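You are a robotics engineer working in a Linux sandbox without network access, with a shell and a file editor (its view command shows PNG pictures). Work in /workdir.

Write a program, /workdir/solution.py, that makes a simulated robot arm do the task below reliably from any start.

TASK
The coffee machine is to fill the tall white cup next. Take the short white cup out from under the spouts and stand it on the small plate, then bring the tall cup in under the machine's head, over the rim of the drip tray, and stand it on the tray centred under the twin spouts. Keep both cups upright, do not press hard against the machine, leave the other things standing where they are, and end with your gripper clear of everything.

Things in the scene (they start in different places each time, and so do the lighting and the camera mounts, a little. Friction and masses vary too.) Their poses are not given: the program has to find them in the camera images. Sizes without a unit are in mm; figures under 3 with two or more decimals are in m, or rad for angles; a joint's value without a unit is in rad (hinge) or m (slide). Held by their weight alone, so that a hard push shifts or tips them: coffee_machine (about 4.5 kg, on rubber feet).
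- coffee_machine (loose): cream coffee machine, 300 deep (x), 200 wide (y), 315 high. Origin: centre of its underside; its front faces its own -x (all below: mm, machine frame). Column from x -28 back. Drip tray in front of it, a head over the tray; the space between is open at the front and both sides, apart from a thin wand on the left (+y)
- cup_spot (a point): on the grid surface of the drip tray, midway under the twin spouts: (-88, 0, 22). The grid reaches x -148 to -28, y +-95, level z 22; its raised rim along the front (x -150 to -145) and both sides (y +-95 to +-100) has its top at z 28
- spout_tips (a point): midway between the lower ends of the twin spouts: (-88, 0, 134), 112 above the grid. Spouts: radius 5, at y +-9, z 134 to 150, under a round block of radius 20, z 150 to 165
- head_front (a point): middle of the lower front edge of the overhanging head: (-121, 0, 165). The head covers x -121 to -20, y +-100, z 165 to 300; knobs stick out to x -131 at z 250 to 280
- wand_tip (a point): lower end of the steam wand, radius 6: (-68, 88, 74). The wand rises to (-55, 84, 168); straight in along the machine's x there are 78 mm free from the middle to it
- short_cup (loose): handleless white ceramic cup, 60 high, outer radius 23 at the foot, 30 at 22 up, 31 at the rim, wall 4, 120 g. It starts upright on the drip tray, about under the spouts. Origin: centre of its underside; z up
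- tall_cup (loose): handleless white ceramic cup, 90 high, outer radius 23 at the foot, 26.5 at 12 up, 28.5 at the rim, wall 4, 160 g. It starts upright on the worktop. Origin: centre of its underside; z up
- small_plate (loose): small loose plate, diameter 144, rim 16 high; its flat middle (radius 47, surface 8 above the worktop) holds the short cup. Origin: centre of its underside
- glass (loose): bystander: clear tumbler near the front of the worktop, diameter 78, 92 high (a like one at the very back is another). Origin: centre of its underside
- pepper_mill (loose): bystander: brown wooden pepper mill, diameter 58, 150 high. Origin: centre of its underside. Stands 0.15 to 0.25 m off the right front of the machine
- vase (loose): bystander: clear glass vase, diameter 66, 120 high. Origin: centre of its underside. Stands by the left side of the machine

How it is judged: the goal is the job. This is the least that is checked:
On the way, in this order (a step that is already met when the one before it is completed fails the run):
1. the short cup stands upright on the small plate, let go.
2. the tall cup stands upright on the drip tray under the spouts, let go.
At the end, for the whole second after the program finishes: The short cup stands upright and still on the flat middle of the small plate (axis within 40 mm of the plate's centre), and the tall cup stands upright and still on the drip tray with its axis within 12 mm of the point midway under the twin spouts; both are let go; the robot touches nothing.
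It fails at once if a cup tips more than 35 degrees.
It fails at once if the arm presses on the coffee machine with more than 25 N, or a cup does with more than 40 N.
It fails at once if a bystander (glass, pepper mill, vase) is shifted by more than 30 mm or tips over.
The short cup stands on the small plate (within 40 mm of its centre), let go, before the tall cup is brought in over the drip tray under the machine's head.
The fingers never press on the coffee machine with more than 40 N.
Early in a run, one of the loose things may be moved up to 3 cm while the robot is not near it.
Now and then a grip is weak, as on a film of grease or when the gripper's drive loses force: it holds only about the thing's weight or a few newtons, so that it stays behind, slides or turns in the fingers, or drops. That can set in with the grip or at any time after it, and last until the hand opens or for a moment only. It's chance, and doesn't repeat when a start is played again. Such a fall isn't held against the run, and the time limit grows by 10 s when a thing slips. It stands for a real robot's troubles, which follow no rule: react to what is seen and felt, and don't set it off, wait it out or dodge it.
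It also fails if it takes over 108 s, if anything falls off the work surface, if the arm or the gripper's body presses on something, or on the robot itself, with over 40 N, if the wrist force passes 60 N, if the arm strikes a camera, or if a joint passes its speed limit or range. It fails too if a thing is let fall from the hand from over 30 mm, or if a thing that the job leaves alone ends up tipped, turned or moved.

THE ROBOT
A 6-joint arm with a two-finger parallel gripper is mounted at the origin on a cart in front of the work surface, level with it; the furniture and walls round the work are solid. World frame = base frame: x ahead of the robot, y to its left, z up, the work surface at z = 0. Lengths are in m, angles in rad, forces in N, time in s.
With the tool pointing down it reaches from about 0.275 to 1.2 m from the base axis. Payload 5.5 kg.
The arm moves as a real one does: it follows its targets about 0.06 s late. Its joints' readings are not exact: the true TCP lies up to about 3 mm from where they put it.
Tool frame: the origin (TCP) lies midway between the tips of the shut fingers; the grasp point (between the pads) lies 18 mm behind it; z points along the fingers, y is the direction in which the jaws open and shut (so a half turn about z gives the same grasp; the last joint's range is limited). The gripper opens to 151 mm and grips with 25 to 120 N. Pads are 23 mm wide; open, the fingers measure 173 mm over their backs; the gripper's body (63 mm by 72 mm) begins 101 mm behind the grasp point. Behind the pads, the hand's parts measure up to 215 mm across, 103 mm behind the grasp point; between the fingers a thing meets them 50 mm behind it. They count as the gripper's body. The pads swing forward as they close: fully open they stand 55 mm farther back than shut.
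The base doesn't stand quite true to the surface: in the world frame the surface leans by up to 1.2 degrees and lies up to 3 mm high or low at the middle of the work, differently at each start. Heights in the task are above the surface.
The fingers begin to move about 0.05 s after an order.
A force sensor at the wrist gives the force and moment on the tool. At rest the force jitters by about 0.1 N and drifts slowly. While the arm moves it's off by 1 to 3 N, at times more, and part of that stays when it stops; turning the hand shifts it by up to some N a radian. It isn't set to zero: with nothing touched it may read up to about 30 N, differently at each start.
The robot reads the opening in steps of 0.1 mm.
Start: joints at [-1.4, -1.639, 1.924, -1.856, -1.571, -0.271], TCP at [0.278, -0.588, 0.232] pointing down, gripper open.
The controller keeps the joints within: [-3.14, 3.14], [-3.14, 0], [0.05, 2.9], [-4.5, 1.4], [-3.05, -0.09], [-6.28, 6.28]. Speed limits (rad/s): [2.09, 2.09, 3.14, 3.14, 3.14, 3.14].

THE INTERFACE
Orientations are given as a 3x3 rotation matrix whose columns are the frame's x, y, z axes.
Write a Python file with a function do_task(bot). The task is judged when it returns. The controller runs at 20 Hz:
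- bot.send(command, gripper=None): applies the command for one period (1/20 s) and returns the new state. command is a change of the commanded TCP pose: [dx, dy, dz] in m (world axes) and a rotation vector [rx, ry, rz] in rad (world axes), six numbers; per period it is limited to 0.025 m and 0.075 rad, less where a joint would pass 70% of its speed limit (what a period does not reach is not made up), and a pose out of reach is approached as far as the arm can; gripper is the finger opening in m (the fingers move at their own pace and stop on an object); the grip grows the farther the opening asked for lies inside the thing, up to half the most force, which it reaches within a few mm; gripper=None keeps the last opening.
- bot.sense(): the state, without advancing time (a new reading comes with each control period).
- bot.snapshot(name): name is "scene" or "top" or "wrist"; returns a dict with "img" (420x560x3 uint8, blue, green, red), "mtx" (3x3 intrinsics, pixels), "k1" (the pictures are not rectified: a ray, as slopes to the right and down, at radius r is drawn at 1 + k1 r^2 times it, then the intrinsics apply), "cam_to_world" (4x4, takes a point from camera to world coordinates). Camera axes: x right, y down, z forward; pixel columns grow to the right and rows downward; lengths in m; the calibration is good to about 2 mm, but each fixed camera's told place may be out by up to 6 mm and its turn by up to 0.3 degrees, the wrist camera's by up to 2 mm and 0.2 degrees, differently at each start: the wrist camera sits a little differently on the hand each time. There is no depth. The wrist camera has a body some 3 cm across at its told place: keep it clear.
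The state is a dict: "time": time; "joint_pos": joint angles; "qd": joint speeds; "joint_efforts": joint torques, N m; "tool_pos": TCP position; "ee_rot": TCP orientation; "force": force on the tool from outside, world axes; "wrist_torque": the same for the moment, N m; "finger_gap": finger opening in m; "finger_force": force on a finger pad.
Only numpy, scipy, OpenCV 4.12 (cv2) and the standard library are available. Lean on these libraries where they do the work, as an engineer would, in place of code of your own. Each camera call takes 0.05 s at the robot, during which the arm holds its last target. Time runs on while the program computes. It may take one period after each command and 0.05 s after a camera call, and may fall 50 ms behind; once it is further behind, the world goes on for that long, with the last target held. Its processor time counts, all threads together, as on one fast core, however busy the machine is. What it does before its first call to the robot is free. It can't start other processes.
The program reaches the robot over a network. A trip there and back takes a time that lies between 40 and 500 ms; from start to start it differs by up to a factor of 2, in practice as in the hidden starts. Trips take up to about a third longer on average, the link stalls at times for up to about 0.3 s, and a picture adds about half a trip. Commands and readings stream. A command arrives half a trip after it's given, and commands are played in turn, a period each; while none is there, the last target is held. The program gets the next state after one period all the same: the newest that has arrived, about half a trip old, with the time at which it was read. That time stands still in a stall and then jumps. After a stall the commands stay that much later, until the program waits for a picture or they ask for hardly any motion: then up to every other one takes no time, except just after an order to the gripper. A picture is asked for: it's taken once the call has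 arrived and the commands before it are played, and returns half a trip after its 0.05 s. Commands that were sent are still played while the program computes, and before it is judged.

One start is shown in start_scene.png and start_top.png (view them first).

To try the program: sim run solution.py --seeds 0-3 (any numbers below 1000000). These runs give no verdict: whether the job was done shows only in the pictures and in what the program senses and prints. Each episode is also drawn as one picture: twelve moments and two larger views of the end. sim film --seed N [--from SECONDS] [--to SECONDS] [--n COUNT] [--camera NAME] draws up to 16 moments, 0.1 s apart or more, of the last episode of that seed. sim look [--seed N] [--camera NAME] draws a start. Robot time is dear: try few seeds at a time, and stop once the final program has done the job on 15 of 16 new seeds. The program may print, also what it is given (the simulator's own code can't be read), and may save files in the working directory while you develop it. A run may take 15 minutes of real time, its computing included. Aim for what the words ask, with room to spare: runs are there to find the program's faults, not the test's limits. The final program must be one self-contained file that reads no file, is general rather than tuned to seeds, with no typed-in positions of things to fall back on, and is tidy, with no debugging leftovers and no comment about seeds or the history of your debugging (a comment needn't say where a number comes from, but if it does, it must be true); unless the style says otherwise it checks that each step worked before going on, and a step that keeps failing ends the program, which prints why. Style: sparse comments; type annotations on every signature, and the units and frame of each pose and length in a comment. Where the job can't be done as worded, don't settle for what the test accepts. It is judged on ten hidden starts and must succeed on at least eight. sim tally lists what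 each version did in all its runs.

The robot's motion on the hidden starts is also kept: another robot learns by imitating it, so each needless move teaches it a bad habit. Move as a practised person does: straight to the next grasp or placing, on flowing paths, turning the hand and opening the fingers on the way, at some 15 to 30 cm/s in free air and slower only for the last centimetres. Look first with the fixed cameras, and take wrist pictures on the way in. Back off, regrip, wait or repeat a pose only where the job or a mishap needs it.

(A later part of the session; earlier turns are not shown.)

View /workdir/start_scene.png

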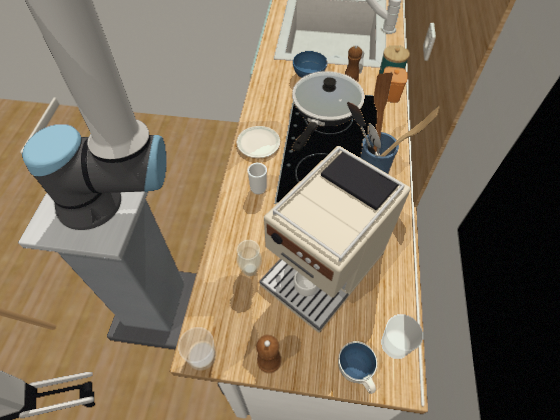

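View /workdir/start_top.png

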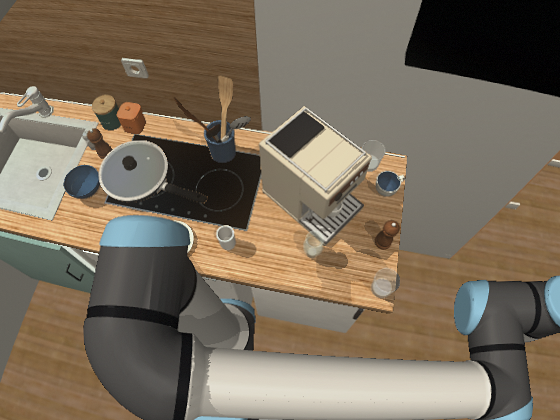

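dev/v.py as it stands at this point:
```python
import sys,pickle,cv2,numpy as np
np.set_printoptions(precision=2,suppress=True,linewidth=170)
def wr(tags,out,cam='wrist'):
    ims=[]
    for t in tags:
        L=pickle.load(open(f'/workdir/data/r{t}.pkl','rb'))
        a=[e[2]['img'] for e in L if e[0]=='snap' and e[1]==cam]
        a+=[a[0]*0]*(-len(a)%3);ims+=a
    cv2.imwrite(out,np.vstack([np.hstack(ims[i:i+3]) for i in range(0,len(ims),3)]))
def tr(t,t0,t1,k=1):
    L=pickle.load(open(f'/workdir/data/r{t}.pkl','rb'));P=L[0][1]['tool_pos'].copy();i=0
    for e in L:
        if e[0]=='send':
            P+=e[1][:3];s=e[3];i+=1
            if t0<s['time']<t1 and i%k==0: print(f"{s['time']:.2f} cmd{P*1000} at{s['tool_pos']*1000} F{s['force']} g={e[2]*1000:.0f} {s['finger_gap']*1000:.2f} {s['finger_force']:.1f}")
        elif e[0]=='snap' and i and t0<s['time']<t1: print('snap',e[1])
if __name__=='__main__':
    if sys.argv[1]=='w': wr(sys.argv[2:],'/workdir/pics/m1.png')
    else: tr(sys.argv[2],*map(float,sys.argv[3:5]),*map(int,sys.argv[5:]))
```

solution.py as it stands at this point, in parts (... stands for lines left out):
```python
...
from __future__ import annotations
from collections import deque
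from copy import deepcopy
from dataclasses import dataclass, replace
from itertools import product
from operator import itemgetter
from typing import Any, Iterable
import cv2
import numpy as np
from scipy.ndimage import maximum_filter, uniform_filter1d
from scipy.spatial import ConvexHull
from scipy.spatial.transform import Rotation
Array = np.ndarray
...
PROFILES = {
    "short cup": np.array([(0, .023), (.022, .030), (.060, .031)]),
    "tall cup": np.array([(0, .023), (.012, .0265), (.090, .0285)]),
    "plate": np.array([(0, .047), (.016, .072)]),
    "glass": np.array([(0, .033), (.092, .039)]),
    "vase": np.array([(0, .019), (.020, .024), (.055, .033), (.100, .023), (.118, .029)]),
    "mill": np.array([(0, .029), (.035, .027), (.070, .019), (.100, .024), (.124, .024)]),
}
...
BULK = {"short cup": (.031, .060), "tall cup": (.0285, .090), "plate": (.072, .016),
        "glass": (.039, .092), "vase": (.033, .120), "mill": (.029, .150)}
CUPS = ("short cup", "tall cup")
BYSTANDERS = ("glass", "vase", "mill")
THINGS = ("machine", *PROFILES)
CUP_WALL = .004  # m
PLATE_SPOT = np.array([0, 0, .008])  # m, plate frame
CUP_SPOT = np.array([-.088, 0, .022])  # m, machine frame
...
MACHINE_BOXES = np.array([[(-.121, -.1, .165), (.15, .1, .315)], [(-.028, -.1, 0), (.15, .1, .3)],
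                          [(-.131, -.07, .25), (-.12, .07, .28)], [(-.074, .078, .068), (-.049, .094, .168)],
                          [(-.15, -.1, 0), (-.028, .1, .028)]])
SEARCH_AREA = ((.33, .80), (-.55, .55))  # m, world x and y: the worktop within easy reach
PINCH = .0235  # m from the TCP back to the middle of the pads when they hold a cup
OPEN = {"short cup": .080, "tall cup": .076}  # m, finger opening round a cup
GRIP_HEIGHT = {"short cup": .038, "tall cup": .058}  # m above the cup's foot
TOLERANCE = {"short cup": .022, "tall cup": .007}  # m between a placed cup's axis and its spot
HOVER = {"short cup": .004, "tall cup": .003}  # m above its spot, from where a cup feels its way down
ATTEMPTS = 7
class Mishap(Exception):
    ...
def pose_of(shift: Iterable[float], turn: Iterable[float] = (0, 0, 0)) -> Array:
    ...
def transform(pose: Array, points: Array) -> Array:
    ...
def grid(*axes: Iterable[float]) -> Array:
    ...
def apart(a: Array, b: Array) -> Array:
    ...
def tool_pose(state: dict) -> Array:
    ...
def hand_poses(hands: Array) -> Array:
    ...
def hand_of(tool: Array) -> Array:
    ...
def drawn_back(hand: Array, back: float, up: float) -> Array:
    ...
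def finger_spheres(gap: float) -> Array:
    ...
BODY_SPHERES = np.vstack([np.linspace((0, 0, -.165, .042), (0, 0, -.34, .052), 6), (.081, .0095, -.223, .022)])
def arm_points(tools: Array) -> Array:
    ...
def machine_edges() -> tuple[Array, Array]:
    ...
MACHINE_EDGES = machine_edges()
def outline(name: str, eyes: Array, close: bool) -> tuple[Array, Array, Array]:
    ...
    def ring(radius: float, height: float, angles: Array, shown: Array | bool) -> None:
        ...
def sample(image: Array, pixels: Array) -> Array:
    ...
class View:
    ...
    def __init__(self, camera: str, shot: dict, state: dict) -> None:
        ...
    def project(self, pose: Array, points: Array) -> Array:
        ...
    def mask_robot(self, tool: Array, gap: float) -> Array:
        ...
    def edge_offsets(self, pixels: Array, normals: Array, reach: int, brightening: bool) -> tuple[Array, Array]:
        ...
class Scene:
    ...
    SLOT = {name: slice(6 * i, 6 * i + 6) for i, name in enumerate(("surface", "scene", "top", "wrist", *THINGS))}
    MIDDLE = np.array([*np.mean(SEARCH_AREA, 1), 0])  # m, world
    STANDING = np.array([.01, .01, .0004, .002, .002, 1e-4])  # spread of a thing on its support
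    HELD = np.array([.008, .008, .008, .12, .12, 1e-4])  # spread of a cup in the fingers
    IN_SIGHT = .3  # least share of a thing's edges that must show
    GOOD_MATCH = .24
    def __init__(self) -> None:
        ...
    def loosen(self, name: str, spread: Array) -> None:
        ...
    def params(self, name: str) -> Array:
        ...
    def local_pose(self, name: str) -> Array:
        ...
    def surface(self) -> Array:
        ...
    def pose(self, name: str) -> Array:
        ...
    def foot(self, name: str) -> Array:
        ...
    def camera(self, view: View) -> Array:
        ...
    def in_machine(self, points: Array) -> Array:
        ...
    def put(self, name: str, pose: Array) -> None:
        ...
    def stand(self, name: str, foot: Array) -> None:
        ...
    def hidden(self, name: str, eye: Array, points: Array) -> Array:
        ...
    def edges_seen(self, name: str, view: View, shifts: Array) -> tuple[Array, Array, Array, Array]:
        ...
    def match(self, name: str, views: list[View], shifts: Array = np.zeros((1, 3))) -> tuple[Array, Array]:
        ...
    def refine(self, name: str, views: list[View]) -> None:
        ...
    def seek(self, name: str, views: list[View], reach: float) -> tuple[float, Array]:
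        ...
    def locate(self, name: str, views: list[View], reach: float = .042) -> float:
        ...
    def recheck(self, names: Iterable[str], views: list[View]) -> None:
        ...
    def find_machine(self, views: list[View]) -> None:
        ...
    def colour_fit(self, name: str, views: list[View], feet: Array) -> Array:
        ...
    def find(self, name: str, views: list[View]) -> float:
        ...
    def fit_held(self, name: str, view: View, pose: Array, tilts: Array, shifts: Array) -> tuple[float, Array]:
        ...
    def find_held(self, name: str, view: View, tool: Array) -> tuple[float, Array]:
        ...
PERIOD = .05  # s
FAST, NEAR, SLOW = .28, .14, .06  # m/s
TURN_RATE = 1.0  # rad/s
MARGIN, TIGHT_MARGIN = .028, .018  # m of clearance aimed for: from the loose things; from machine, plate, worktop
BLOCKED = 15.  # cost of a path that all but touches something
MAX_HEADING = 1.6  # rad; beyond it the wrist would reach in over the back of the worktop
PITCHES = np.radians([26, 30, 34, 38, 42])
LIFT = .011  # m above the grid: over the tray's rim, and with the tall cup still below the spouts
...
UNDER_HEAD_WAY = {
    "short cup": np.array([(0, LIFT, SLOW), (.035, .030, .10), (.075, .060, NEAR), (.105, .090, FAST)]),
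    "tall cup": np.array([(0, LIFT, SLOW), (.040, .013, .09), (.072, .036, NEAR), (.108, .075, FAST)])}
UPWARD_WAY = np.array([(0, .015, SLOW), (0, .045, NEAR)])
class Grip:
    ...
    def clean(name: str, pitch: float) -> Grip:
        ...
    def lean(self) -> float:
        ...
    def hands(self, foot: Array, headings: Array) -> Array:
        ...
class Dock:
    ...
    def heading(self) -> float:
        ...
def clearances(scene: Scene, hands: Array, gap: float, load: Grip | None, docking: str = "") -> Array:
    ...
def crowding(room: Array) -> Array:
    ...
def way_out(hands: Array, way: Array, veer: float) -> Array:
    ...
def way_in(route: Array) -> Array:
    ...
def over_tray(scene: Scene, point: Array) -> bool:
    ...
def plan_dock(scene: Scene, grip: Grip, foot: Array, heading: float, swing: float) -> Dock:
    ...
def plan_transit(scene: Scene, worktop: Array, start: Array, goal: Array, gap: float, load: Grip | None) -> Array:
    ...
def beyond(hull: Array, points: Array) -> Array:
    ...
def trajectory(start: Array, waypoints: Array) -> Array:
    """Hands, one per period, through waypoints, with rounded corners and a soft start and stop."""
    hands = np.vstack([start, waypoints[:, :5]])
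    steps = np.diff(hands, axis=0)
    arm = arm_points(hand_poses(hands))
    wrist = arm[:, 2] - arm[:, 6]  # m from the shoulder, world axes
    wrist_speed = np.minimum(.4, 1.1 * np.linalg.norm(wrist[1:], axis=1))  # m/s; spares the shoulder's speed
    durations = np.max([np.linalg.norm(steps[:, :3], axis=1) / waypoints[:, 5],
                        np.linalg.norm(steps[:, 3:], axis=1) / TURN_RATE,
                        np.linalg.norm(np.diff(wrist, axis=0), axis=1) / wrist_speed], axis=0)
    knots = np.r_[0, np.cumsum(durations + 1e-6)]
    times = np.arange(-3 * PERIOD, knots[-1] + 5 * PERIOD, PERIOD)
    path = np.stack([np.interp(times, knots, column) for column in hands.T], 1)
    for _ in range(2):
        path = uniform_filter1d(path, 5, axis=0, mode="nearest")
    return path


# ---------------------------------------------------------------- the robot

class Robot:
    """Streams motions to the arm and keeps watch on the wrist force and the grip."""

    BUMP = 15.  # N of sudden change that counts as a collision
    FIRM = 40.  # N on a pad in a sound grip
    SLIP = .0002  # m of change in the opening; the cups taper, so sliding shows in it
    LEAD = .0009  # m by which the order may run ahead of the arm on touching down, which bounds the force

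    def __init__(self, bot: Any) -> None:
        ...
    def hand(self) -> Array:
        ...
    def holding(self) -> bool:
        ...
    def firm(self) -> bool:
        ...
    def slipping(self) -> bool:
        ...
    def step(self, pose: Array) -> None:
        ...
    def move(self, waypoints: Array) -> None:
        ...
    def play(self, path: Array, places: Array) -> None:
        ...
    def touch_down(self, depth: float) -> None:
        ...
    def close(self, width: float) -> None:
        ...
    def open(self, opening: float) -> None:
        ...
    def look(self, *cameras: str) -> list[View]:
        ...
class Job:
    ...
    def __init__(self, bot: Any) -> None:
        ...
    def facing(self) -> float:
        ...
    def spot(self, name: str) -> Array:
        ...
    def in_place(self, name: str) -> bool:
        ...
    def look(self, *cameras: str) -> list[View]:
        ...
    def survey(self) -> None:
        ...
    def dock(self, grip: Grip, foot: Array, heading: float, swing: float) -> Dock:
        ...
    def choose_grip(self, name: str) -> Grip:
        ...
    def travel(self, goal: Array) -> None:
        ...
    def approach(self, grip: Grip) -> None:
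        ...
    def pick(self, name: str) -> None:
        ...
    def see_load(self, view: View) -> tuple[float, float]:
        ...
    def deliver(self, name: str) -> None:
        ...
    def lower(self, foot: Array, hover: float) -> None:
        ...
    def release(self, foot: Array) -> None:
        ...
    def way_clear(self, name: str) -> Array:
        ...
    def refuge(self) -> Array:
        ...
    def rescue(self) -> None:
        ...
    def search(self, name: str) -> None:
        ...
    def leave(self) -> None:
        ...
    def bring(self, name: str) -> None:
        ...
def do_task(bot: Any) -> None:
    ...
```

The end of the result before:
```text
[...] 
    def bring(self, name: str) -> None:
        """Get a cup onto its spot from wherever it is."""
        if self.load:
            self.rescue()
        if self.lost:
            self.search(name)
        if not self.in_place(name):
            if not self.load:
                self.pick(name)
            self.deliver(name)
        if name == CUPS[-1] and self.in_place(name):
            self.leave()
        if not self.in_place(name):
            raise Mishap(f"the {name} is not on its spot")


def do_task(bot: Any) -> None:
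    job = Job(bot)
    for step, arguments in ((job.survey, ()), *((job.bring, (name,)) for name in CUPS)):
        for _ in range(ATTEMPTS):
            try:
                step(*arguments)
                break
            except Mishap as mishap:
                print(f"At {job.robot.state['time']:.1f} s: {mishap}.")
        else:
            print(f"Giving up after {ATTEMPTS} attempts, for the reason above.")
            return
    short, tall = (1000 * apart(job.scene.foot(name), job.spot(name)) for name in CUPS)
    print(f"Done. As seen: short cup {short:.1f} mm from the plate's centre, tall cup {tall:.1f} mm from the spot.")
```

```bash
cd /workdir && sed -n 803,832p solution.py; cat dev/rec.py; sim tally
```

```text
        for pose in hand_poses(hands):
            self.step(pose)

    def touch_down(self, depth: float) -> None:
        """Creep down by at most depth (m), until the load is felt to stand."""
        floor, unloaded = self.target[2, 3] - depth, np.median(self.forces, axis=0)[2]  # m and N, world z
        for _ in range(120):
            height = self.state["tool_pos"][2]
            if self.state["force"][2] - unloaded > 2.5 or height < floor + .0003:
                return
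            pose = self.target.copy()
            pose[2, 3] = np.clip(max(height - self.LEAD, floor), pose[2, 3] - .0004, pose[2, 3])
            self.step(pose)

    def close(self, width: float) -> None:
        """Close the fingers on a thing of some width (m)."""
        self.opening = width - .012
        touching = 0  # periods
        for _ in range(40):
            self.step(self.target)
            touching += self.state["finger_gap"] < width
            if self.firm or touching > 3:
                return

    def open(self, opening: float) -> None:
        """Open the fingers to an opening (m)."""
        self.opening, self.held_gap = opening, None
        for _ in range(40):
            self.step(self.target)
            if self.state["finger_gap"] > opening - .012:


def _trace(cls, name, fmt):
    f = getattr(cls, name)
    def g(self, *a, **k):
        pre = fmt(self, a, None, None)
        r = f(self, *a, **k)
        fmt(self, a, r, pre)
        return r
    setattr(cls, name, g)
def _loc(s, a, r, pre):
    if pre is None: return s.foot(a[0]).copy()
    d = (s.foot(a[0]) - pre) * 1000
    if a[2:] != (.006,) and (a[0] not in BYSTANDERS or abs(d).max() > 6 or r < .35): print(f'  loc {a[0]} q={r:.2f} {d.round(1)}', end=';')
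_trace(Scene, 'locate', _loc)
def _held(s, a, r, pre):
    if pre is None: return s.pose(a[0]).copy()
    print(f'  held q={r[0]:.2f} {((r[1]-pre)[:3,3]*1000).round(1)} tilt {np.degrees(np.arccos(r[1][2,2])):.1f}', end=';')
_trace(Scene, 'find_held', _held)
def _td(s, a, r, pre):
    if pre is None: return s.target[2, 3] - a[0] + .004
    print(f'  touch {(s.state["tool_pos"][2]-pre)*1000:.1f} hand {np.degrees(s.hand[3:]).round()}')
_trace(Robot, 'touch_down', _td)
_do_task = do_task
def do_task(bot):
    import pickle, os
    log = []
    class B:
        def send(s, c, g=None):
            g2 = FAULT(bot, c, g) if 'FAULT' in globals() else g
            r = bot.send(c, g2); log.append(('send', np.array(c), g, r)); return r
        def sense(s):
            r = bot.sense(); log.append(('sense', r)); return r
        def snapshot(s, n):
            r = bot.snapshot(n); log.append(('snap', n, r)); return r
    tag = os.urandom(3).hex()
    print('log', tag)
    try: _do_task(B())
    finally: pickle.dump(log, open(f'/workdir/data/r{tag}.pkl', 'wb'))
versions 1-1: 2 runs
version 2, dev/probe.py: 10 runs, on seeds 2-11; peak wrist force 0 N, highest fall 0 mm, largest shift of a thing to be left alone 1 mm
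version 3, dev/probe2.py: 1 runs, on seeds 1; peak wrist force 1 N, highest fall 0 mm, largest shift of a thing to be left alone 0 mm
version 4, dev/cur.py: 2 runs, on seeds 1-2; peak wrist force 29 N, highest fall 0 mm, largest shift of a thing to be left alone 0 mm
version 5, dev/cur.py: 8 runs, on seeds 3-10; peak wrist force 23 N, highest fall 0 mm, largest shift of a thing to be left alone 1 mm
version 6, dev/cur.py: 8 runs, on seeds 12-19; peak wrist force 17 N, highest fall 0 mm, largest shift of a thing to be left alone 1 mm
version 7, dev/f20.py: 1 runs, on seeds 20; peak wrist force 15 N, highest fall 0 mm, largest shift of a thing to be left alone 0 mm
version 8, dev/f21.py: 1 runs, on seeds 21; peak wrist force 11 N, highest fall 0 mm, largest shift of a thing to be left alone 1 mm
version 9, dev/f22.py: 1 runs, on seeds 22; peak wrist force 13 N, highest fall 0 mm, largest shift of a thing to be left alone 0 mm
version 10, dev/f23.py: 1 runs, on seeds 23; peak wrist force 18 N, highest fall 0 mm, largest shift of a thing to be left alone 0 mm
version 11, dev/f24.py: 1 runs, on seeds 24; peak wrist force 17 N, highest fall 0 mm, largest shift of a thing to be left alone 0 mm
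version 12, dev/probe.py: 40 runs, on seeds 100-139; peak wrist force 0 N, highest fall 0 mm, largest shift of a thing to be left alone 2 mm
version 13, dev/cur.py: 6 runs, on seeds 15,100,114,119,121,126; peak wrist force 26 N, highest fall 0 mm, largest shift of a thing to be left alone 1 mm
The program as it stands hasn't run.
```

```bash
cd /workdir && python3 - <<'E'
s=open('solution.py').read()
old=s[s.index('        """Close the fingers on a thing of some width (m)."""'):s.index('    def open(self, opening')]
new='''        """Close the fingers on a thing of some width (m), easing off where they meet it."""
        for opening in np.linspace(width + .004, width - .005, 6):
            self.opening = opening
            self.step(self.target)
        self.opening = width - .012
        touching = 0  # periods
        for _ in range(40):
            self.step(self.target)
            touching += self.state["finger_gap"] < width
            if self.firm or touching > 6:
                return

'''
s=s.replace(old,new).replace("BUMP = 15.","BUMP = 17.")
open('solution.py','w').write(s)
E
cat solution.py dev/rec.py > dev/cur.py; sim run dev/cur.py --seeds 121,126
```

```text
seed 121: ran (28.59 s, 1.68 s of it while the program computed)
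  peaks (forces smoothed over 0.04 s; joint_speed as a share of its limit): {'wrist_N': 20.18, 'joint_speed': 0.38}
  printed:
    log 2d47ae
      loc machine q=0.47 [-1.7 -0.7 -1.1];  loc machine q=0.55 [1.8 1.1 0.7];  loc short cup q=0.42 [-3.8  7.6 -0.5];At 8.9 s: the cup is slipping.
      held q=0.67 [ 2.2 -2.2 -3.4] tilt 2.5;  held q=0.66 [-1.1  2.3 -0.4] tilt 0.1;  touch 0.3 hand [67. 23.]
      loc short cup q=0.61 [-0.2 -0.9  0.3];  loc tall cup q=0.63 [19.5  0.3 -0.4];At 20.5 s: the cup is slipping.
      held q=0.68 [ 0.1 -1.  -1.8] tilt 1.1;  held q=0.69 [1.7 1.4 0.9] tilt 0.3;  touch -1.6 hand [39. 25.]
      loc tall cup q=0.41 [-0.5 -1.2 -0.7];  loc tall cup q=0.43 [ 0.2  0.  -0.2];Done. As seen: short cup 1.0 mm from the plate's centre, tall cup 1.4 mm from the spot.
seed 126: ran (29.84 s, 1.72 s of it while the program computed)
  peaks (forces smoothed over 0.04 s; joint_speed as a share of its limit): {'wrist_N': 15.86, 'joint_speed': 0.55}
  printed:
    log 248ca6
      loc machine q=0.50 [-1.2 -1.6  1.8];  loc machine q=0.58 [-2.6 -1.9 -1.4];  loc short cup q=0.48 [ 5.3  3.8 -0.2];  loc tall cup q=0.63 [10.8 16.  -0.2];  held q=0.60 [ 0.3  0.4 -0.7] tilt 0.7;  touch -0.7 hand [69. 42.]
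      loc short cup q=0.56 [-0.4 -1.1 -0.5];  loc tall cup q=0.71 [-1.6 -2.5 -1.1];  held q=0.68 [-0.3 -0.1  0.6] tilt 0.4;  touch -0.1 hand [46. 29.]
      loc tall cup q=0.40 [-0.1 -1.3 -0.5];  loc tall cup q=0.41 [ 0.8  0.2 -0.1];Done. As seen: short cup 1.5 mm from the plate's centre, tall cup 1.5 mm from the spot.
seed 121 drawn, picture: /workdir/pics/film_84_121.png
seed 126 drawn, picture: /workdir/pics/film_84_126.png
2 run
```

```bash
cd /workdir && python3 dev/v.py t 2d47ae 6.0 9.2; echo; python3 dev/v.py t 2d47ae 17.6 20.7; echo;  python3 dev/v.py t 248ca6 6.0 9.2
```

```text
6.02 cmd[ 691.06 -168.04   49.71] at[ 686.71 -171.55   53.09] F[-3.54 -5.66 -1.6 ] g=80 80.04 0.0
6.08 cmd[ 691.06 -168.04   49.71] at[ 688.84 -169.67   51.34] F[-3.08 -5.63 -1.6 ] g=80 80.04 0.0
6.13 cmd[ 691.06 -168.04   49.71] at[ 690.13 -168.56   50.28] F[-3.12 -6.   -1.19] g=66 80.04 0.0
6.17 cmd[ 691.06 -168.04   49.71] at[ 690.65 -168.14   49.88] F[-3.31 -6.   -1.14] g=64 80.04 0.0
6.22 cmd[ 691.06 -168.04   49.71] at[ 690.95 -167.93   49.66] F[-3.9  -5.73 -1.12] g=62 80.04 0.0
6.27 cmd[ 691.06 -168.04   49.71] at[ 691.03 -167.9    49.63] F[-4.14 -6.28 -1.05] g=61 80.04 0.0
6.33 cmd[ 691.06 -168.04   49.71] at[ 691.06 -167.96   49.66] F[-3.81 -5.94 -1.03] g=59 76.21 0.0
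6.38 cmd[ 691.06 -168.04   49.71] at[ 691.06 -168.     49.68] F[-3.99 -5.93 -1.2 ] g=57 69.72 0.0
6.42 cmd[ 691.06 -168.04   49.71] at[ 691.05 -168.     49.69] F[-4.19 -6.03 -1.98] g=50 63.10 0.9
6.47 cmd[ 691.06 -168.04   49.71] at[ 691.12 -168.07   49.79] F[-4.49 -6.44  3.23] g=50 61.36 20.7
6.53 cmd[ 691.06 -168.04   49.71] at[ 691.21 -168.14   49.91] F[-4.9  -6.11  4.37] g=50 60.32 50.4
snap scene
6.92 cmd[ 691.06 -168.04   49.83] at[ 691.25 -168.19   49.99] F[-4.89 -5.86  3.67] g=50 59.86 63.3
6.97 cmd[ 691.07 -168.05   50.19] at[ 691.25 -168.19   49.99] F[-4.83 -6.16  3.76] g=50 59.86 63.3
7.01 cmd[ 691.08 -168.06   50.91] at[ 691.25 -168.18   49.99] F[-4.8  -6.04  3.69] g=50 59.86 63.3
7.04 cmd[ 691.07 -168.1    52.1 ] at[ 691.26 -168.19   49.99] F[-4.82 -5.92  3.6 ] g=50 59.86 63.3
7.12 cmd[ 690.92 -168.3    53.86] at[ 691.23 -168.18   50.05] F[-3.35 -6.16  1.07] g=50 59.86 63.3
7.16 cmd[ 690.48 -168.77   56.05] at[ 691.13 -168.11   50.13] F[-4.3  -5.83 -2.13] g=50 59.86 63.6
7.20 cmd[ 689.63 -169.63   58.52] at[ 691.02 -168.01   50.41] F[-4.38 -5.81 -2.04] g=50 59.86 63.6
7.25 cmd[ 688.23 -171.01   61.13] at[ 690.98 -167.99   51.24] F[-4.   -5.9  -1.93] g=50 59.86 63.6
7.32 cmd[ 686.22 -172.95   63.73] at[ 690.82 -168.18   53.19] F[-3.71 -5.67 -2.52] g=50 59.86 63.6
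7.37 cmd[ 683.73 -175.35   66.25] at[ 690.46 -168.52   55.22] F[-4.45 -5.69 -2.4 ] g=50 59.86 63.6
7.42 cmd[ 680.87 -178.08   68.7 ] at[ 689.73 -169.23   57.6 ] F[-3.93 -6.15 -3.17] g=50 59.86 63.6
7.47 cmd[ 677.77 -181.01   71.12] at[ 688.52 -170.44   60.19] F[-3.5  -5.8  -2.33] g=50 59.86 63.6
7.52 cmd[ 674.46 -184.     73.61] at[ 686.72 -172.2    62.82] F[-3.75 -5.52 -2.14] g=50 59.86 63.6
7.57 cmd[ 670.97 -186.92   76.25] at[ 684.38 -174.46   65.38] F[-3.59 -5.51 -1.97] g=50 59.86 63.6
7.62 cmd[ 667.22 -189.76   79.1 ] at[ 681.66 -177.11   67.87] F[-4.03 -5.9  -2.23] g=50 59.86 63.6
7.67 cmd[ 663.12 -192.48   82.24] at[ 678.63 -180.     70.31] F[-4.43 -5.47 -1.98] g=50 59.86 63.6
7.72 cmd[ 658.63 -195.08   85.69] at[ 675.38 -183.     72.79] F[-4.53 -5.91 -1.92] g=50 59.86 63.6
7.78 cmd[ 653.84 -197.57   89.39] at[ 671.34 -186.46   75.83] F[-3.91 -6.03 -1.99] g=50 59.86 63.6
7.81 cmd[ 648.84 -199.99   93.27] at[ 668.88 -188.38   77.69] F[-3.23 -5.43 -3.17] g=50 59.86 63.6
7.85 cmd[ 643.54 -202.41   97.46] at[ 665.62 -190.71   80.17] F[-3.87 -4.79 -2.52] g=50 59.86 63.6
7.92 cmd[ 637.87 -204.92  102.09] at[ 659.89 -194.25   84.56] F[-3.72 -5.3  -1.79] g=50 59.86 63.6
7.97 cmd[ 631.7  -207.6   107.36] at[ 655.2  -196.77   88.18] F[-4.13 -6.31 -2.17] g=50 59.86 63.6
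7.99 cmd[ 624.82 -210.33  113.42] at[ 652.75 -198.01   90.07] F[-3.97 -6.56 -2.37] g=50 59.86 63.6
8.07 cmd[ 616.99 -212.94  120.46] at[ 644.13 -202.05   96.84] F[-3.75 -6.32 -2.78] g=50 59.86 63.6
8.11 cmd[ 608.27 -215.15  128.26] at[ 640.41 -203.67   99.83] F[-3.42 -6.46 -1.19] g=50 59.86 63.6
8.17 cmd[ 598.75 -216.59  136.52] at[ 633.41 -206.69  105.68] F[-3.47 -6.3  -2.14] g=50 59.86 63.6
8.19 cmd[ 588.56 -216.83  144.91] at[ 630.14 -208.02  108.48] F[-4.19 -7.01 -2.27] g=50 59.86 63.6
8.26 cmd[ 577.92 -215.68  153.1 ] at[ 620.5  -211.58  117.03] F[-3.04 -6.77 -3.11] g=50 59.86 63.6
8.32 cmd[ 567.15 -213.03  160.78] at[ 610.74 -214.38  125.77] F[-3.84 -7.02 -3.28] g=50 59.86 63.6
8.36 cmd[ 556.44 -208.73  167.72] at[ 603.08 -215.88  132.53] F[-4.4  -5.77 -2.91] g=50 59.86 63.6
8.42 cmd[ 546.02 -202.75  173.74] at[ 591.53 -216.82  142.31] F[-4.06 -6.92 -2.04] g=50 59.86 63.6
8.47 cmd[ 536.15 -195.17  178.69] at[ 581.06 -216.19  150.61] F[-4.1  -6.42 -1.01] g=50 59.86 63.6
8.52 cmd[ 527.02 -186.08  182.43] at[ 570.33 -214.05  158.48] F[-3.5  -7.4  -1.68] g=50 59.86 63.6
8.55 cmd[ 518.8  -175.62  184.9 ] at[ 563.17 -211.72  163.36] F[-3.89 -6.55 -1.99] g=50 59.86 63.6
8.62 cmd[ 511.55 -164.07  186.15] at[ 549.1  -204.82  171.99] F[-5.39 -7.79 -0.72] g=50 59.86 63.6
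8.67 cmd[ 505.28 -151.72  186.29] at[ 539.06 -197.68  177.24] F[-5.59 -6.64 -0.96] g=50 59.86 63.5
8.70 cmd[ 499.97 -138.82  185.44] at[ 532.76 -192.12  180.13] F[-5.29 -6.93  0.4 ] g=50 59.86 63.5
8.78 cmd[ 495.51 -125.58  183.77] at[ 519.93 -177.26  184.59] F[-5.17 -6.97 -0.29] g=50 61.83 11.4
8.82 cmd[ 492.93 -116.19  182.11] at[ 513.72 -167.82  185.85] F[-5.62 -6.23 -1.23] g=50 61.94 8.3
8.88 cmd[ 491.37 -110.14  180.96] at[ 506.17 -153.58  186.29] F[-5.5  -6.25 -1.78] g=50 62.06 7.5
8.93 cmd[ 490.77 -107.44  180.37] at[ 500.74 -140.66  185.57] F[-4.96 -5.62 -0.35] g=50 62.06 7.5
snap wrist

17.64 cmd[ 443.53 -427.9   128.09] at[ 432.3  -436.82  140.28] F[-4.18 -6.71 -0.37] g=76 75.98 0.0
17.69 cmd[ 449.01 -422.83  121.12] at[ 433.26 -436.22  139.35] F[-4.38 -6.68 -0.07] g=76 75.98 0.0
17.75 cmd[ 454.59 -417.08  113.21] at[ 435.7  -434.58  136.92] F[-3.72 -6.82  0.97] g=76 75.98 0.0
17.79 cmd[ 459.61 -411.02  104.89] at[ 438.44 -432.45  133.96] F[-3.85 -7.38  0.77] g=76 75.98 0.0
17.84 cmd[ 463.77 -405.16   96.83] at[ 442.93 -428.83  128.82] F[-3.94 -6.44  0.02] g=76 75.98 0.0
17.89 cmd[ 466.86 -400.     89.75] at[ 448.27 -423.96  122.12] F[-3.15 -5.58 -1.46] g=76 75.98 0.0
17.93 cmd[ 469.11 -395.53   83.62] at[ 452.9  -419.22  115.69] F[-2.59 -5.84 -1.15] g=76 75.98 0.0
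18.00 cmd[ 470.84 -391.64   78.28] at[ 459.31 -411.3   105.33] F[-3.59 -5.72 -1.05] g=76 75.98 0.0
18.05 cmd[ 472.33 -388.18   73.53] at[ 463.21 -405.97   97.92] F[-2.12 -6.69 -0.3 ] g=76 75.98 0.0
18.09 cmd[ 473.71 -384.98   69.14] at[ 465.96 -401.5    91.88] F[-2.16 -6.24 -1.78] g=76 75.98 0.0
18.14 cmd[ 475.07 -381.85   64.83] at[ 468.47 -396.65   85.39] F[-2.8  -5.48 -1.76] g=76 75.98 0.0
18.18 cmd[ 476.38 -378.79   60.64] at[ 470.06 -393.17   80.66] F[-3.58 -6.24 -1.82] g=76 75.98 0.0
18.25 cmd[ 477.61 -375.95   56.74] at[ 472.15 -388.39   74.07] F[-3.48 -5.87 -1.01] g=76 75.98 0.0
18.29 cmd[ 478.69 -373.45   53.3 ] at[ 473.32 -385.73   70.36] F[-3.49 -5.66 -1.49] g=76 75.98 0.0
18.33 cmd[ 479.57 -371.4    50.5 ] at[ 474.46 -383.16   66.76] F[-3.22 -6.35 -1.06] g=76 75.98 0.0
18.39 cmd[ 480.2  -369.95   48.5 ] at[ 476.   -379.63   61.85] F[-2.98 -6.4  -1.07] g=76 75.98 0.0
18.45 cmd[ 480.6  -369.04   47.25] at[ 477.44 -376.25   57.25] F[-2.77 -5.59 -0.44] g=76 75.98 0.0
18.48 cmd[ 480.81 -368.54   46.57] at[ 478.18 -374.49   54.86] F[-3.55 -5.51 -1.21] g=76 75.98 0.0
18.55 cmd[ 480.9  -368.33   46.29] at[ 479.43 -371.61   50.89] F[-3.06 -5.94 -1.96] g=76 75.98 0.0
18.60 cmd[ 480.92 -368.29   46.23] at[ 480.08 -369.97   48.76] F[-3.45 -5.85 -1.8 ] g=76 75.98 0.0
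18.65 cmd[ 480.92 -368.29   46.23] at[ 480.51 -368.94   47.37] F[-3.23 -5.74 -1.41] g=61 75.98 0.0
18.69 cmd[ 480.92 -368.29   46.23] at[ 480.72 -368.46   46.7 ] F[-3.51 -6.12 -1.06] g=59 75.98 0.0
18.73 cmd[ 480.92 -368.29   46.23] at[ 480.84 -368.22   46.35] F[-3.76 -6.4  -1.19] g=57 75.98 0.0
18.79 cmd[ 480.92 -368.29   46.23] at[ 480.9  -368.16   46.19] F[-3.48 -6.17 -0.64] g=56 75.98 0.0
18.84 cmd[ 480.92 -368.29   46.23] at[ 480.92 -368.21   46.2 ] F[-3.81 -6.11 -0.97] g=54 72.15 0.0
18.89 cmd[ 480.92 -368.29   46.23] at[ 480.92 -368.25   46.21] F[-3.59 -5.85 -0.7 ] g=52 64.38 0.0
18.94 cmd[ 480.92 -368.29   46.23] at[ 480.91 -368.27   46.22] F[-4.87 -5.66 -0.06] g=45 57.88 0.3
18.99 cmd[ 480.92 -368.29   46.23] at[ 480.91 -368.26   46.24] F[-4.   -5.92  0.56] g=45 55.80 1.5
19.04 cmd[ 480.92 -368.29   46.23] at[ 480.94 -368.3    46.34] F[-4.46 -6.79  3.57] g=45 54.64 25.6
19.08 cmd[ 480.92 -368.29   46.23] at[ 480.95 -368.34   46.4 ] F[-3.72 -7.33  8.13] g=45 53.82 49.6
snap scene
19.44 cmd[ 480.92 -368.29   46.35] at[ 480.98 -368.38   46.49] F[-4.01 -6.66  5.16] g=45 53.36 62.4
19.50 cmd[ 480.92 -368.3    46.71] at[ 480.97 -368.38   46.49] F[-4.47 -6.9   4.86] g=45 53.36 62.4
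19.54 cmd[ 480.92 -368.3    47.43] at[ 480.98 -368.39   46.49] F[-4.26 -6.74  5.03] g=45 53.36 62.4
19.54 cmd[ 480.92 -368.31   48.63] at[ 480.98 -368.39   46.49] F[-4.26 -6.74  5.03] g=45 53.36 62.4
19.62 cmd[ 480.93 -368.32   50.43] at[ 480.97 -368.35   46.55] F[-4.14 -6.47  3.13] g=45 53.36 62.4
19.69 cmd[ 480.94 -368.33   52.85] at[ 480.92 -368.33   46.67] F[-3.83 -5.91 -2.04] g=45 53.36 62.5
19.75 cmd[ 480.95 -368.34   55.94] at[ 480.9  -368.31   46.72] F[-3.82 -6.08 -2.57] g=45 53.36 62.5
19.79 cmd[ 480.96 -368.35   59.72] at[ 480.88 -368.25   47.05] F[-3.69 -5.95 -2.53] g=45 53.36 62.5
19.84 cmd[ 480.96 -368.36   64.25] at[ 480.87 -368.22   47.98] F[-3.3  -5.95 -2.07] g=45 53.36 62.5
19.89 cmd[ 481.17 -368.11   69.49] at[ 480.87 -368.21   49.48] F[-3.92 -6.3  -2.41] g=45 53.36 62.5
19.93 cmd[ 481.92 -367.17   75.18] at[ 480.88 -368.2    51.2 ] F[-3.62 -6.04 -2.7 ] g=45 53.36 62.5
19.99 cmd[ 483.54 -365.12   81.04] at[ 480.89 -368.22   54.37] F[-3.18 -6.41 -2.95] g=45 53.36 62.5
20.05 cmd[ 486.38 -361.52   86.78] at[ 480.9  -368.22   58.47] F[-3.04 -6.34 -3.73] g=45 53.36 62.5
20.08 cmd[ 490.77 -355.96   92.12] at[ 480.89 -368.22   61.26] F[-3.4  -6.6  -3.36] g=45 53.36 62.5
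20.15 cmd[ 496.63 -348.52   96.92] at[ 481.09 -368.08   67.78] F[-3.09 -6.82 -3.02] g=45 53.36 62.5
20.19 cmd[ 503.63 -339.66  101.29] at[ 481.57 -367.59   72.38] F[-3.49 -6.48 -2.5 ] g=45 53.36 62.5
20.24 cmd[ 511.42 -329.79  105.35] at[ 482.82 -366.18   78.16] F[-3.73 -7.52 -2.23] g=45 53.36 62.5
20.30 cmd[ 519.67 -319.35  109.24] at[ 485.65 -362.82   84.89] F[-3.98 -8.79 -2.66] g=45 53.36 62.5
20.34 cmd[ 528.03 -308.78  113.08] at[ 488.85 -358.99   89.49] F[-4.32 -8.76 -1.83] g=45 53.36 62.5
20.38 cmd[ 536.35 -298.26  116.9 ] at[ 493.09 -353.77   93.76] F[-8.8  -8.14 -5.62] g=45 52.66 65.5
20.45 cmd[ 542.13 -290.94  119.56] at[ 501.7  -342.89   99.91] F[-4.32 -8.1  -2.66] g=45 52.55 62.5
20.48 cmd[ 545.83 -286.26  121.27] at[ 506.65 -336.57  102.7 ] F[-3.05 -7.02 -1.71] g=45 52.55 62.5
20.54 cmd[ 547.47 -284.19  122.03] at[ 515.94 -324.62  107.36] F[-3.71 -6.93 -2.18] g=45 52.55 62.5
snap wrist

6.02 cmd[ 700.51 -173.08   44.76] at[ 696.34 -177.86   50.42] F[-5.52 -6.98  3.23] g=80 80.04 0.0
6.03 cmd[ 700.64 -172.92   44.57] at[ 696.64 -177.48   49.99] F[-5.99 -6.91  3.15] g=80 80.04 0.0
6.03 cmd[ 700.66 -172.9    44.55] at[ 696.64 -177.48   49.99] F[-5.99 -6.91  3.15] g=80 80.04 0.0
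6.03 cmd[ 700.66 -172.9    44.55] at[ 696.64 -177.48   49.99] F[-5.99 -6.91  3.15] g=66 80.04 0.0
6.03 cmd[ 700.66 -172.9    44.55] at[ 696.64 -177.48   49.99] F[-5.99 -6.91  3.15] g=64 80.04 0.0
6.03 cmd[ 700.66 -172.9    44.55] at[ 696.64 -177.48   49.99] F[-5.99 -6.91  3.15] g=62 80.04 0.0
6.32 cmd[ 700.66 -172.9    44.55] at[ 700.14 -173.42   45.2 ] F[-6.27 -7.19  4.19] g=61 80.04 0.0
6.37 cmd[ 700.66 -172.9    44.55] at[ 700.15 -173.46   45.23] F[-6.53 -7.33  4.26] g=59 80.04 0.0
6.42 cmd[ 700.66 -172.9    44.55] at[ 700.33 -173.36   45.07] F[-6.3  -7.5   4.31] g=57 80.04 0.0
6.47 cmd[ 700.66 -172.9    44.55] at[ 700.55 -173.07   44.74] F[-6.35 -7.09  3.86] g=50 80.04 0.0
6.52 cmd[ 700.66 -172.9    44.55] at[ 700.63 -172.89   44.55] F[-6.26 -7.05  3.75] g=50 78.53 0.0
6.55 cmd[ 700.66 -172.9    44.55] at[ 700.64 -172.87   44.52] F[-6.27 -7.18  3.89] g=50 73.66 0.0
6.62 cmd[ 700.66 -172.9    44.55] at[ 700.65 -172.88   44.53] F[-6.4  -7.21  4.34] g=50 63.57 0.2
6.67 cmd[ 700.66 -172.9    44.55] at[ 700.69 -172.9    44.59] F[-8.14 -7.44 11.09] g=50 61.60 16.9
6.71 cmd[ 700.66 -172.9    44.55] at[ 700.82 -172.98   44.75] F[-7.43 -6.75 11.29] g=50 60.90 38.5
6.76 cmd[ 700.66 -172.9    44.55] at[ 700.92 -173.05   44.9 ] F[-6.64 -6.58 10.76] g=50 60.20 62.7
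snap scene
7.33 cmd[ 700.66 -172.9    44.67] at[ 700.93 -173.06   44.92] F[-7.74 -6.93  9.16] g=50 60.20 62.6
7.39 cmd[ 700.67 -172.91   45.03] at[ 700.93 -173.06   44.92] F[-7.48 -7.29  9.36] g=50 60.20 62.6
7.44 cmd[ 700.68 -172.92   45.75] at[ 700.93 -173.05   44.91] F[-7.55 -6.96  9.55] g=50 60.20 62.6
7.49 cmd[ 700.7  -172.95   46.94] at[ 700.91 -173.05   44.94] F[-6.71 -7.3   7.84] g=50 60.09 62.9
7.53 cmd[ 700.6  -173.15   48.71] at[ 700.89 -173.05   45.01] F[-6.05 -7.42  4.73] g=50 60.09 63.3
7.58 cmd[ 700.27 -173.63   50.91] at[ 700.66 -172.92   45.22] F[-6.76 -7.13  2.37] g=50 60.09 63.6
7.63 cmd[ 699.59 -174.54   53.39] at[ 700.59 -172.87   45.8 ] F[-6.43 -7.16  2.5 ] g=50 60.09 63.6
7.69 cmd[ 698.44 -176.     56.01] at[ 700.51 -172.95   47.17] F[-6.27 -7.03  2.29] g=50 60.09 63.6
7.74 cmd[ 696.74 -178.11   58.63] at[ 700.35 -173.16   48.98] F[-6.09 -7.32  2.96] g=50 60.09 63.6
7.79 cmd[ 694.59 -180.75   61.15] at[ 699.95 -173.71   51.22] F[-5.92 -7.42  3.3 ] g=50 60.09 63.6
7.84 cmd[ 692.11 -183.77   63.6 ] at[ 699.17 -174.72   53.72] F[-6.13 -7.27  3.24] g=50 60.09 63.6
7.88 cmd[ 689.4  -187.04   66.02] at[ 698.19 -175.99   55.93] F[-6.12 -6.94  2.81] g=50 60.09 63.6
7.93 cmd[ 686.49 -190.4    68.49] at[ 696.74 -177.96   58.41] F[-5.85 -6.71  2.61] g=50 60.09 63.6
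7.99 cmd[ 683.4  -193.73   71.11] at[ 694.36 -180.75   61.13] F[-6.13 -6.77  2.59] g=50 60.09 63.6
8.04 cmd[ 680.05 -197.01   73.93] at[ 691.9  -183.75   63.57] F[-6.27 -7.54  2.88] g=50 60.09 63.6
8.09 cmd[ 676.35 -200.21   77.04] at[ 689.2  -187.05   66.02] F[-6.02 -7.82  3.52] g=50 60.09 63.6
8.13 cmd[ 672.24 -203.33   80.46] at[ 686.78 -189.86   68.09] F[-6.21 -7.81  2.71] g=50 60.09 63.6
8.18 cmd[ 667.82 -206.38   84.14] at[ 683.7  -193.22   70.69] F[-6.43 -7.72  2.88] g=50 60.09 63.6
8.24 cmd[ 663.15 -209.38   88.  ] at[ 679.79 -197.05   73.97] F[-6.89 -7.77  2.37] g=50 60.09 63.6
8.29 cmd[ 658.21 -212.41   92.15] at[ 676.06 -200.25   77.08] F[-5.83 -7.78  2.6 ] g=50 60.09 63.6
8.34 cmd[ 652.92 -215.57   96.74] at[ 671.95 -203.37   80.48] F[-5.84 -7.12  2.14] g=50 60.09 63.6
8.39 cmd[ 647.17 -218.93  101.93] at[ 667.53 -206.43   84.16] F[-5.56 -7.21  2.6 ] g=50 60.09 63.6
8.44 cmd[ 640.92 -222.57  108.  ] at[ 662.85 -209.44   88.06] F[-6.37 -7.02  2.97] g=50 60.09 63.6
8.49 cmd[ 633.97 -226.68  115.01] at[ 657.87 -212.48   92.24] F[-6.02 -7.27  2.15] g=50 60.09 63.6
8.53 cmd[ 626.34 -231.4   122.52] at[ 654.37 -214.55   95.26] F[-6.27 -7.09  2.76] g=50 60.09 63.6
8.59 cmd[ 618.14 -236.83  129.9 ] at[ 646.74 -218.96  102.07] F[-6.43 -6.94  2.13] g=50 60.09 63.6
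8.64 cmd[ 609.46 -243.06  136.5 ] at[ 640.41 -222.58  108.14] F[-6.7  -6.39  2.15] g=50 60.09 63.6
8.69 cmd[ 600.19 -250.22  141.52] at[ 633.43 -226.67  115.06] F[-6.27 -6.83  2.53] g=50 60.09 63.6
8.72 cmd[ 590.47 -258.13  144.59] at[ 628.43 -229.76  120.01] F[-6.36 -6.22  3.69] g=50 60.09 63.6
8.78 cmd[ 580.43 -266.61  145.81] at[ 619.05 -235.94  128.66] F[-6.08 -5.57  3.31] g=50 60.09 63.6
8.84 cmd[ 570.14 -275.47  145.46] at[ 608.99 -243.25  136.41] F[-6.7  -5.84  3.43] g=50 60.09 63.6
8.89 cmd[ 559.68 -284.52  143.88] at[ 599.79 -250.5   141.46] F[-6.7  -6.01  3.54] g=50 60.09 63.6
8.92 cmd[ 549.23 -293.57  141.5 ] at[ 595.01 -254.43  143.28] F[-6.8  -5.72  3.69] g=50 60.09 63.6
8.98 cmd[ 538.84 -302.56  138.55] at[ 581.8  -265.61  145.71] F[-5.58 -5.12  3.28] g=50 60.09 63.6
9.04 cmd[ 528.54 -311.49  135.13] at[ 570.7 -275.4  145.6] F[-4.86 -4.57  4.23] g=50 60.09 63.6
9.09 cmd[ 518.32 -320.34  131.24] at[ 561.03 -283.58  144.22] F[-6.27 -5.89  3.73] g=50 60.09 63.6
9.14 cmd[ 508.21 -329.1   126.89] at[ 550.64 -292.48  141.9 ] F[-6.58 -7.49  2.95] g=50 60.09 63.6
9.19 cmd[ 498.25 -337.73  122.02] at[ 540.24 -301.51  138.98] F[-6.75 -7.66  2.78] g=50 60.09 63.6
```

```bash
cd /workdir && cat > dev/peak.py <<'E'
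import pickle,sys,numpy as np
for tag in sys.argv[1:]:
    log=pickle.load(open(f'data/r{tag}.pkl','rb'))
    S=[e[3] for e in log if e[0]=='send']
    F=np.array([s['force'] for s in S]);t=np.array([s['time'] for s in S])
    d=np.linalg.norm(F-np.median(F,0),axis=1)
    print(tag,[(round(t[i],2),round(d[i],1)) for i in np.argsort(-d)[:8]])
E
python3 dev/peak.py 2d47ae 248ca6
```

```text
2d47ae [(np.float64(13.52), np.float64(22.2)), (np.float64(13.45), np.float64(13.0)), (np.float64(25.12), np.float64(10.0)), (np.float64(19.08), np.float64(9.6)), (np.float64(13.42), np.float64(9.6)), (np.float64(25.07), np.float64(9.1)), (np.float64(15.54), np.float64(9.0)), (np.float64(15.48), np.float64(7.0))]
248ca6 [(np.float64(12.98), np.float64(17.6)), (np.float64(12.91), np.float64(11.3)), (np.float64(26.45), np.float64(10.7)), (np.float64(13.01), np.float64(9.8)), (np.float64(26.41), np.float64(8.7)), (np.float64(12.88), np.float64(8.3)), (np.float64(6.71), np.float64(7.9)), (np.float64(6.67), np.float64(7.8))]
```

```bash
cd /workdir && python3 dev/v.py t 2d47ae 12.3 14.3; echo;  python3 dev/v.py t 248ca6 12.0 13.6
```

```text
12.32 cmd[497.67 120.43  43.63] at[497.63 120.46  44.52] F[-3.79 -6.3  -1.67] g=50 59.74 67.3
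12.38 cmd[497.67 120.43  43.62] at[497.65 120.44  44.22] F[-3.7  -5.99 -2.09] g=50 59.74 67.3
12.42 cmd[497.67 120.43  43.32] at[497.65 120.44  43.92] F[-3.77 -5.98 -2.59] g=50 59.74 67.3
12.46 cmd[497.67 120.43  43.02] at[497.63 120.45  43.71] F[-3.88 -5.99 -2.33] g=50 59.74 67.3
12.52 cmd[497.67 120.43  42.81] at[497.63 120.46  43.6 ] F[-3.76 -5.82 -2.55] g=50 59.74 67.3
12.57 cmd[497.67 120.43  42.7 ] at[497.62 120.47  43.58] F[-3.51 -6.   -2.22] g=50 59.74 67.3
12.62 cmd[497.67 120.43  42.68] at[497.65 120.44  43.42] F[-3.97 -6.04 -2.25] g=50 59.74 67.3
12.67 cmd[497.67 120.43  42.52] at[497.64 120.44  43.13] F[-3.65 -6.02 -2.08] g=50 59.74 67.3
12.72 cmd[497.67 120.43  42.23] at[497.64 120.45  42.88] F[-3.67 -6.14 -2.34] g=50 59.74 67.3
12.76 cmd[497.67 120.43  41.98] at[497.63 120.46  42.74] F[-3.71 -6.21 -2.36] g=50 59.74 67.3
12.82 cmd[497.67 120.43  41.84] at[497.63 120.45  42.65] F[-3.92 -6.05 -2.39] g=50 59.74 67.3
12.88 cmd[497.67 120.43  41.75] at[497.64 120.45  42.52] F[-3.61 -6.27 -1.99] g=50 59.74 67.3
12.91 cmd[497.67 120.43  41.62] at[497.64 120.45  42.37] F[-3.43 -6.1  -2.18] g=50 59.74 67.3
12.96 cmd[497.67 120.43  41.47] at[497.64 120.44  42.11] F[-3.56 -6.18 -2.51] g=50 59.74 67.3
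13.02 cmd[497.67 120.43  41.21] at[497.64 120.45  41.87] F[-3.47 -5.8  -2.06] g=50 59.74 67.3
13.07 cmd[497.67 120.43  40.97] at[497.63 120.45  41.75] F[-3.36 -6.09 -2.21] g=50 59.74 67.3
13.11 cmd[497.67 120.43  40.85] at[497.64 120.45  41.66] F[-3.26 -5.79 -2.22] g=50 59.74 67.3
13.17 cmd[497.67 120.43  40.76] at[497.64 120.45  41.5 ] F[-3.75 -5.89 -2.14] g=50 59.74 67.3
13.22 cmd[497.67 120.43  40.6 ] at[497.64 120.44  41.3 ] F[-3.34 -5.74 -2.09] g=50 59.74 67.3
13.27 cmd[497.67 120.43  40.4 ] at[497.64 120.45  41.06] F[-3.73 -6.19 -1.36] g=50 59.74 67.4
13.32 cmd[497.67 120.43  40.16] at[497.7  120.43  40.92] F[-4.38 -6.76  2.89] g=50 59.74 67.5
13.37 cmd[497.67 120.43  40.16] at[497.74 120.42  40.88] F[-4.66 -6.54  4.58] g=80 59.74 67.6
13.42 cmd[497.67 120.43  40.16] at[497.81 120.4   40.82] F[-5.08 -7.17  8.05] g=80 59.74 67.7
13.45 cmd[497.67 120.43  40.16] at[497.85 120.39  40.76] F[-5.69 -7.24 11.48] g=80 59.74 67.8
13.52 cmd[497.67 120.43  40.16] at[497.99 120.37  40.64] F[-7.23 -7.57 20.53] g=80 59.74 68.0
13.57 cmd[497.67 120.43  40.16] at[498.01 120.38  40.55] F[-3.3  -6.13  1.18] g=80 62.41 3.2
13.62 cmd[497.67 120.43  40.16] at[497.73 120.4   40.21] F[-3.8  -6.22 -0.69] g=80 71.46 0.0
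snap wrist
14.09 cmd[497.62 120.3   40.33] at[497.67 120.43  40.15] F[-3.56 -6.13 -0.71] g=76 80.04 0.0
14.12 cmd[497.46 119.93  40.85] at[497.67 120.43  40.15] F[-3.75 -5.97 -0.9 ] g=76 80.04 0.0
14.18 cmd[497.13 119.17  41.88] at[497.67 120.44  40.16] F[-3.56 -6.01 -0.99] g=76 80.04 0.0
14.24 cmd[496.59 117.92  43.6 ] at[497.65 120.44  40.2 ] F[-3.6  -5.97 -1.41] g=76 80.04 0.0
14.29 cmd[495.78 116.03  46.19] at[497.58 120.32  40.35] F[-3.74 -5.53 -1.02] g=76 76.21 0.0

12.03 cmd[ 450.7  -379.07   36.59] at[ 450.68 -379.05   37.42] F[-6.09 -7.29  3.29] g=50 60.09 63.6
12.07 cmd[ 450.7  -379.07   36.52] at[ 450.68 -379.06   37.25] F[-6.22 -7.81  3.21] g=50 60.09 63.6
12.12 cmd[ 450.7  -379.07   36.35] at[ 450.68 -379.06   36.97] F[-5.78 -7.36  3.11] g=50 60.09 63.6
12.18 cmd[ 450.7  -379.07   36.07] at[ 450.68 -379.05   36.7 ] F[-5.92 -7.32  2.91] g=50 60.09 63.7
12.21 cmd[ 450.7  -379.07   35.8 ] at[ 450.67 -379.03   36.59] F[-6.42 -7.68  2.95] g=50 60.09 63.7
12.26 cmd[ 450.7  -379.07   35.69] at[ 450.67 -379.03   36.51] F[-6.35 -7.66  2.84] g=50 60.09 63.7
12.32 cmd[ 450.7  -379.07   35.61] at[ 450.68 -379.06   36.38] F[-6.1  -7.47  2.93] g=50 60.09 63.6
12.38 cmd[ 450.7  -379.07   35.48] at[ 450.68 -379.06   36.15] F[-5.98 -7.76  3.01] g=50 60.09 63.7
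12.43 cmd[ 450.7  -379.07   35.25] at[ 450.68 -379.06   35.89] F[-5.97 -7.38  2.75] g=50 60.09 63.7
12.47 cmd[ 450.7  -379.07   34.99] at[ 450.67 -379.04   35.69] F[-6.06 -7.38  2.83] g=50 60.09 63.7
12.51 cmd[ 450.7  -379.07   34.79] at[ 450.67 -379.03   35.61] F[-6.21 -7.61  2.79] g=50 60.09 63.7
12.57 cmd[ 450.7  -379.07   34.71] at[ 450.68 -379.04   35.5 ] F[-6.27 -7.59  2.78] g=50 60.09 63.7
12.62 cmd[ 450.7  -379.07   34.6 ] at[ 450.68 -379.06   35.34] F[-6.24 -7.23  3.05] g=50 60.09 63.6
12.67 cmd[ 450.7  -379.07   34.44] at[ 450.68 -379.06   35.11] F[-6.28 -7.56  2.96] g=50 60.09 63.6
12.72 cmd[ 450.7  -379.07   34.21] at[ 450.69 -379.04   34.85] F[-6.09 -6.92  5.68] g=50 60.09 63.6
12.75 cmd[ 450.7  -379.07   33.95] at[ 450.7  -379.     34.81] F[-6.06 -6.8   6.63] g=50 60.09 63.6
12.82 cmd[ 450.7  -379.07   33.95] at[ 450.72 -378.96   34.76] F[-6.71 -6.27  8.95] g=80 60.09 63.7
12.88 cmd[ 450.7  -379.07   33.95] at[ 450.75 -378.95   34.7 ] F[-6.94 -5.78 11.59] g=80 60.09 63.7
12.91 cmd[ 450.7  -379.07   33.95] at[ 450.76 -378.92   34.65] F[-7.17 -5.47 14.63] g=80 60.09 63.7
12.97 cmd[ 450.7  -379.07   33.95] at[ 450.81 -378.87   34.55] F[-8.43 -4.79 20.76] g=80 60.09 63.9
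13.01 cmd[ 450.7  -379.07   33.95] at[ 450.81 -378.87   34.53] F[-6.31 -6.29 13.31] g=80 60.78 41.0
13.07 cmd[ 450.7  -379.07   33.95] at[ 450.74 -379.09   34.08] F[-6.11 -7.56  4.45] g=80 70.41 0.0
snap wrist
13.56 cmd[ 450.66 -379.2    34.12] at[ 450.7  -379.07   33.95] F[-5.98 -7.71  4.26] g=76 80.04 0.0
```

```bash
cd /workdir && python3 - <<'E'
s=open('solution.py').read()
old=s[s.index('            height = self.state["tool_pos"][2]\n'):s.index('    def close(self, width')]
new='''            height, pose = self.state["tool_pos"][2], self.target.copy()
            if self.state["force"][2] - unloaded > 2.5 or height < floor + .0003:
                pose[2, 3] = height - .0001  # stop pressing
                self.step(pose)
                return
            pose[2, 3] = np.clip(max(height - self.LEAD, floor), pose[2, 3] - .0004, pose[2, 3])
            self.step(pose)

'''
s=s.replace(old,new)
open('solution.py','w').write(s)
E
python3 -m pyflakes solution.py 2>&1 | head; awk 'length>120' solution.py; sim run solution.py --seeds 200-203
```

```text
seed 200: ran (31.15 s, 1.6 s of it while the program computed)
  peaks (forces smoothed over 0.04 s; joint_speed as a share of its limit): {'wrist_N': 24.45, 'joint_speed': 0.41}
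  printed:
    Done. As seen: short cup 1.9 mm from the plate's centre, tall cup 2.6 mm from the spot.
seed 201: ran (30.46 s, 1.56 s of it while the program computed)
  peaks (forces smoothed over 0.04 s; joint_speed as a share of its limit): {'wrist_N': 10.92, 'joint_speed': 0.43}
  printed:
    Done. As seen: short cup 8.6 mm from the plate's centre, tall cup 2.9 mm from the spot.
seed 202: ran (33.57 s, 1.74 s of it while the program computed)
  peaks (forces smoothed over 0.04 s; joint_speed as a share of its limit): {'wrist_N': 21.27, 'joint_speed': 0.45}
  printed:
    At 21.2 s: the grip on the tall cup is not sound.
    Done. As seen: short cup 2.1 mm from the plate's centre, tall cup 2.0 mm from the spot.
seed 203: ran (29.1 s, 1.62 s of it while the program computed)
  peaks (forces smoothed over 0.04 s; joint_speed as a share of its limit): {'wrist_N': 22.08, 'joint_speed': 0.51}
  printed:
    Done. As seen: short cup 3.4 mm from the plate's centre, tall cup 1.9 mm from the spot.
seed 200 drawn, picture: /workdir/pics/film_88_200.png
seed 201 drawn, picture: /workdir/pics/film_88_201.png
seed 202 drawn, picture: /workdir/pics/film_88_202.png
seed 203 drawn, picture: /workdir/pics/film_88_203.png
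4 run
```

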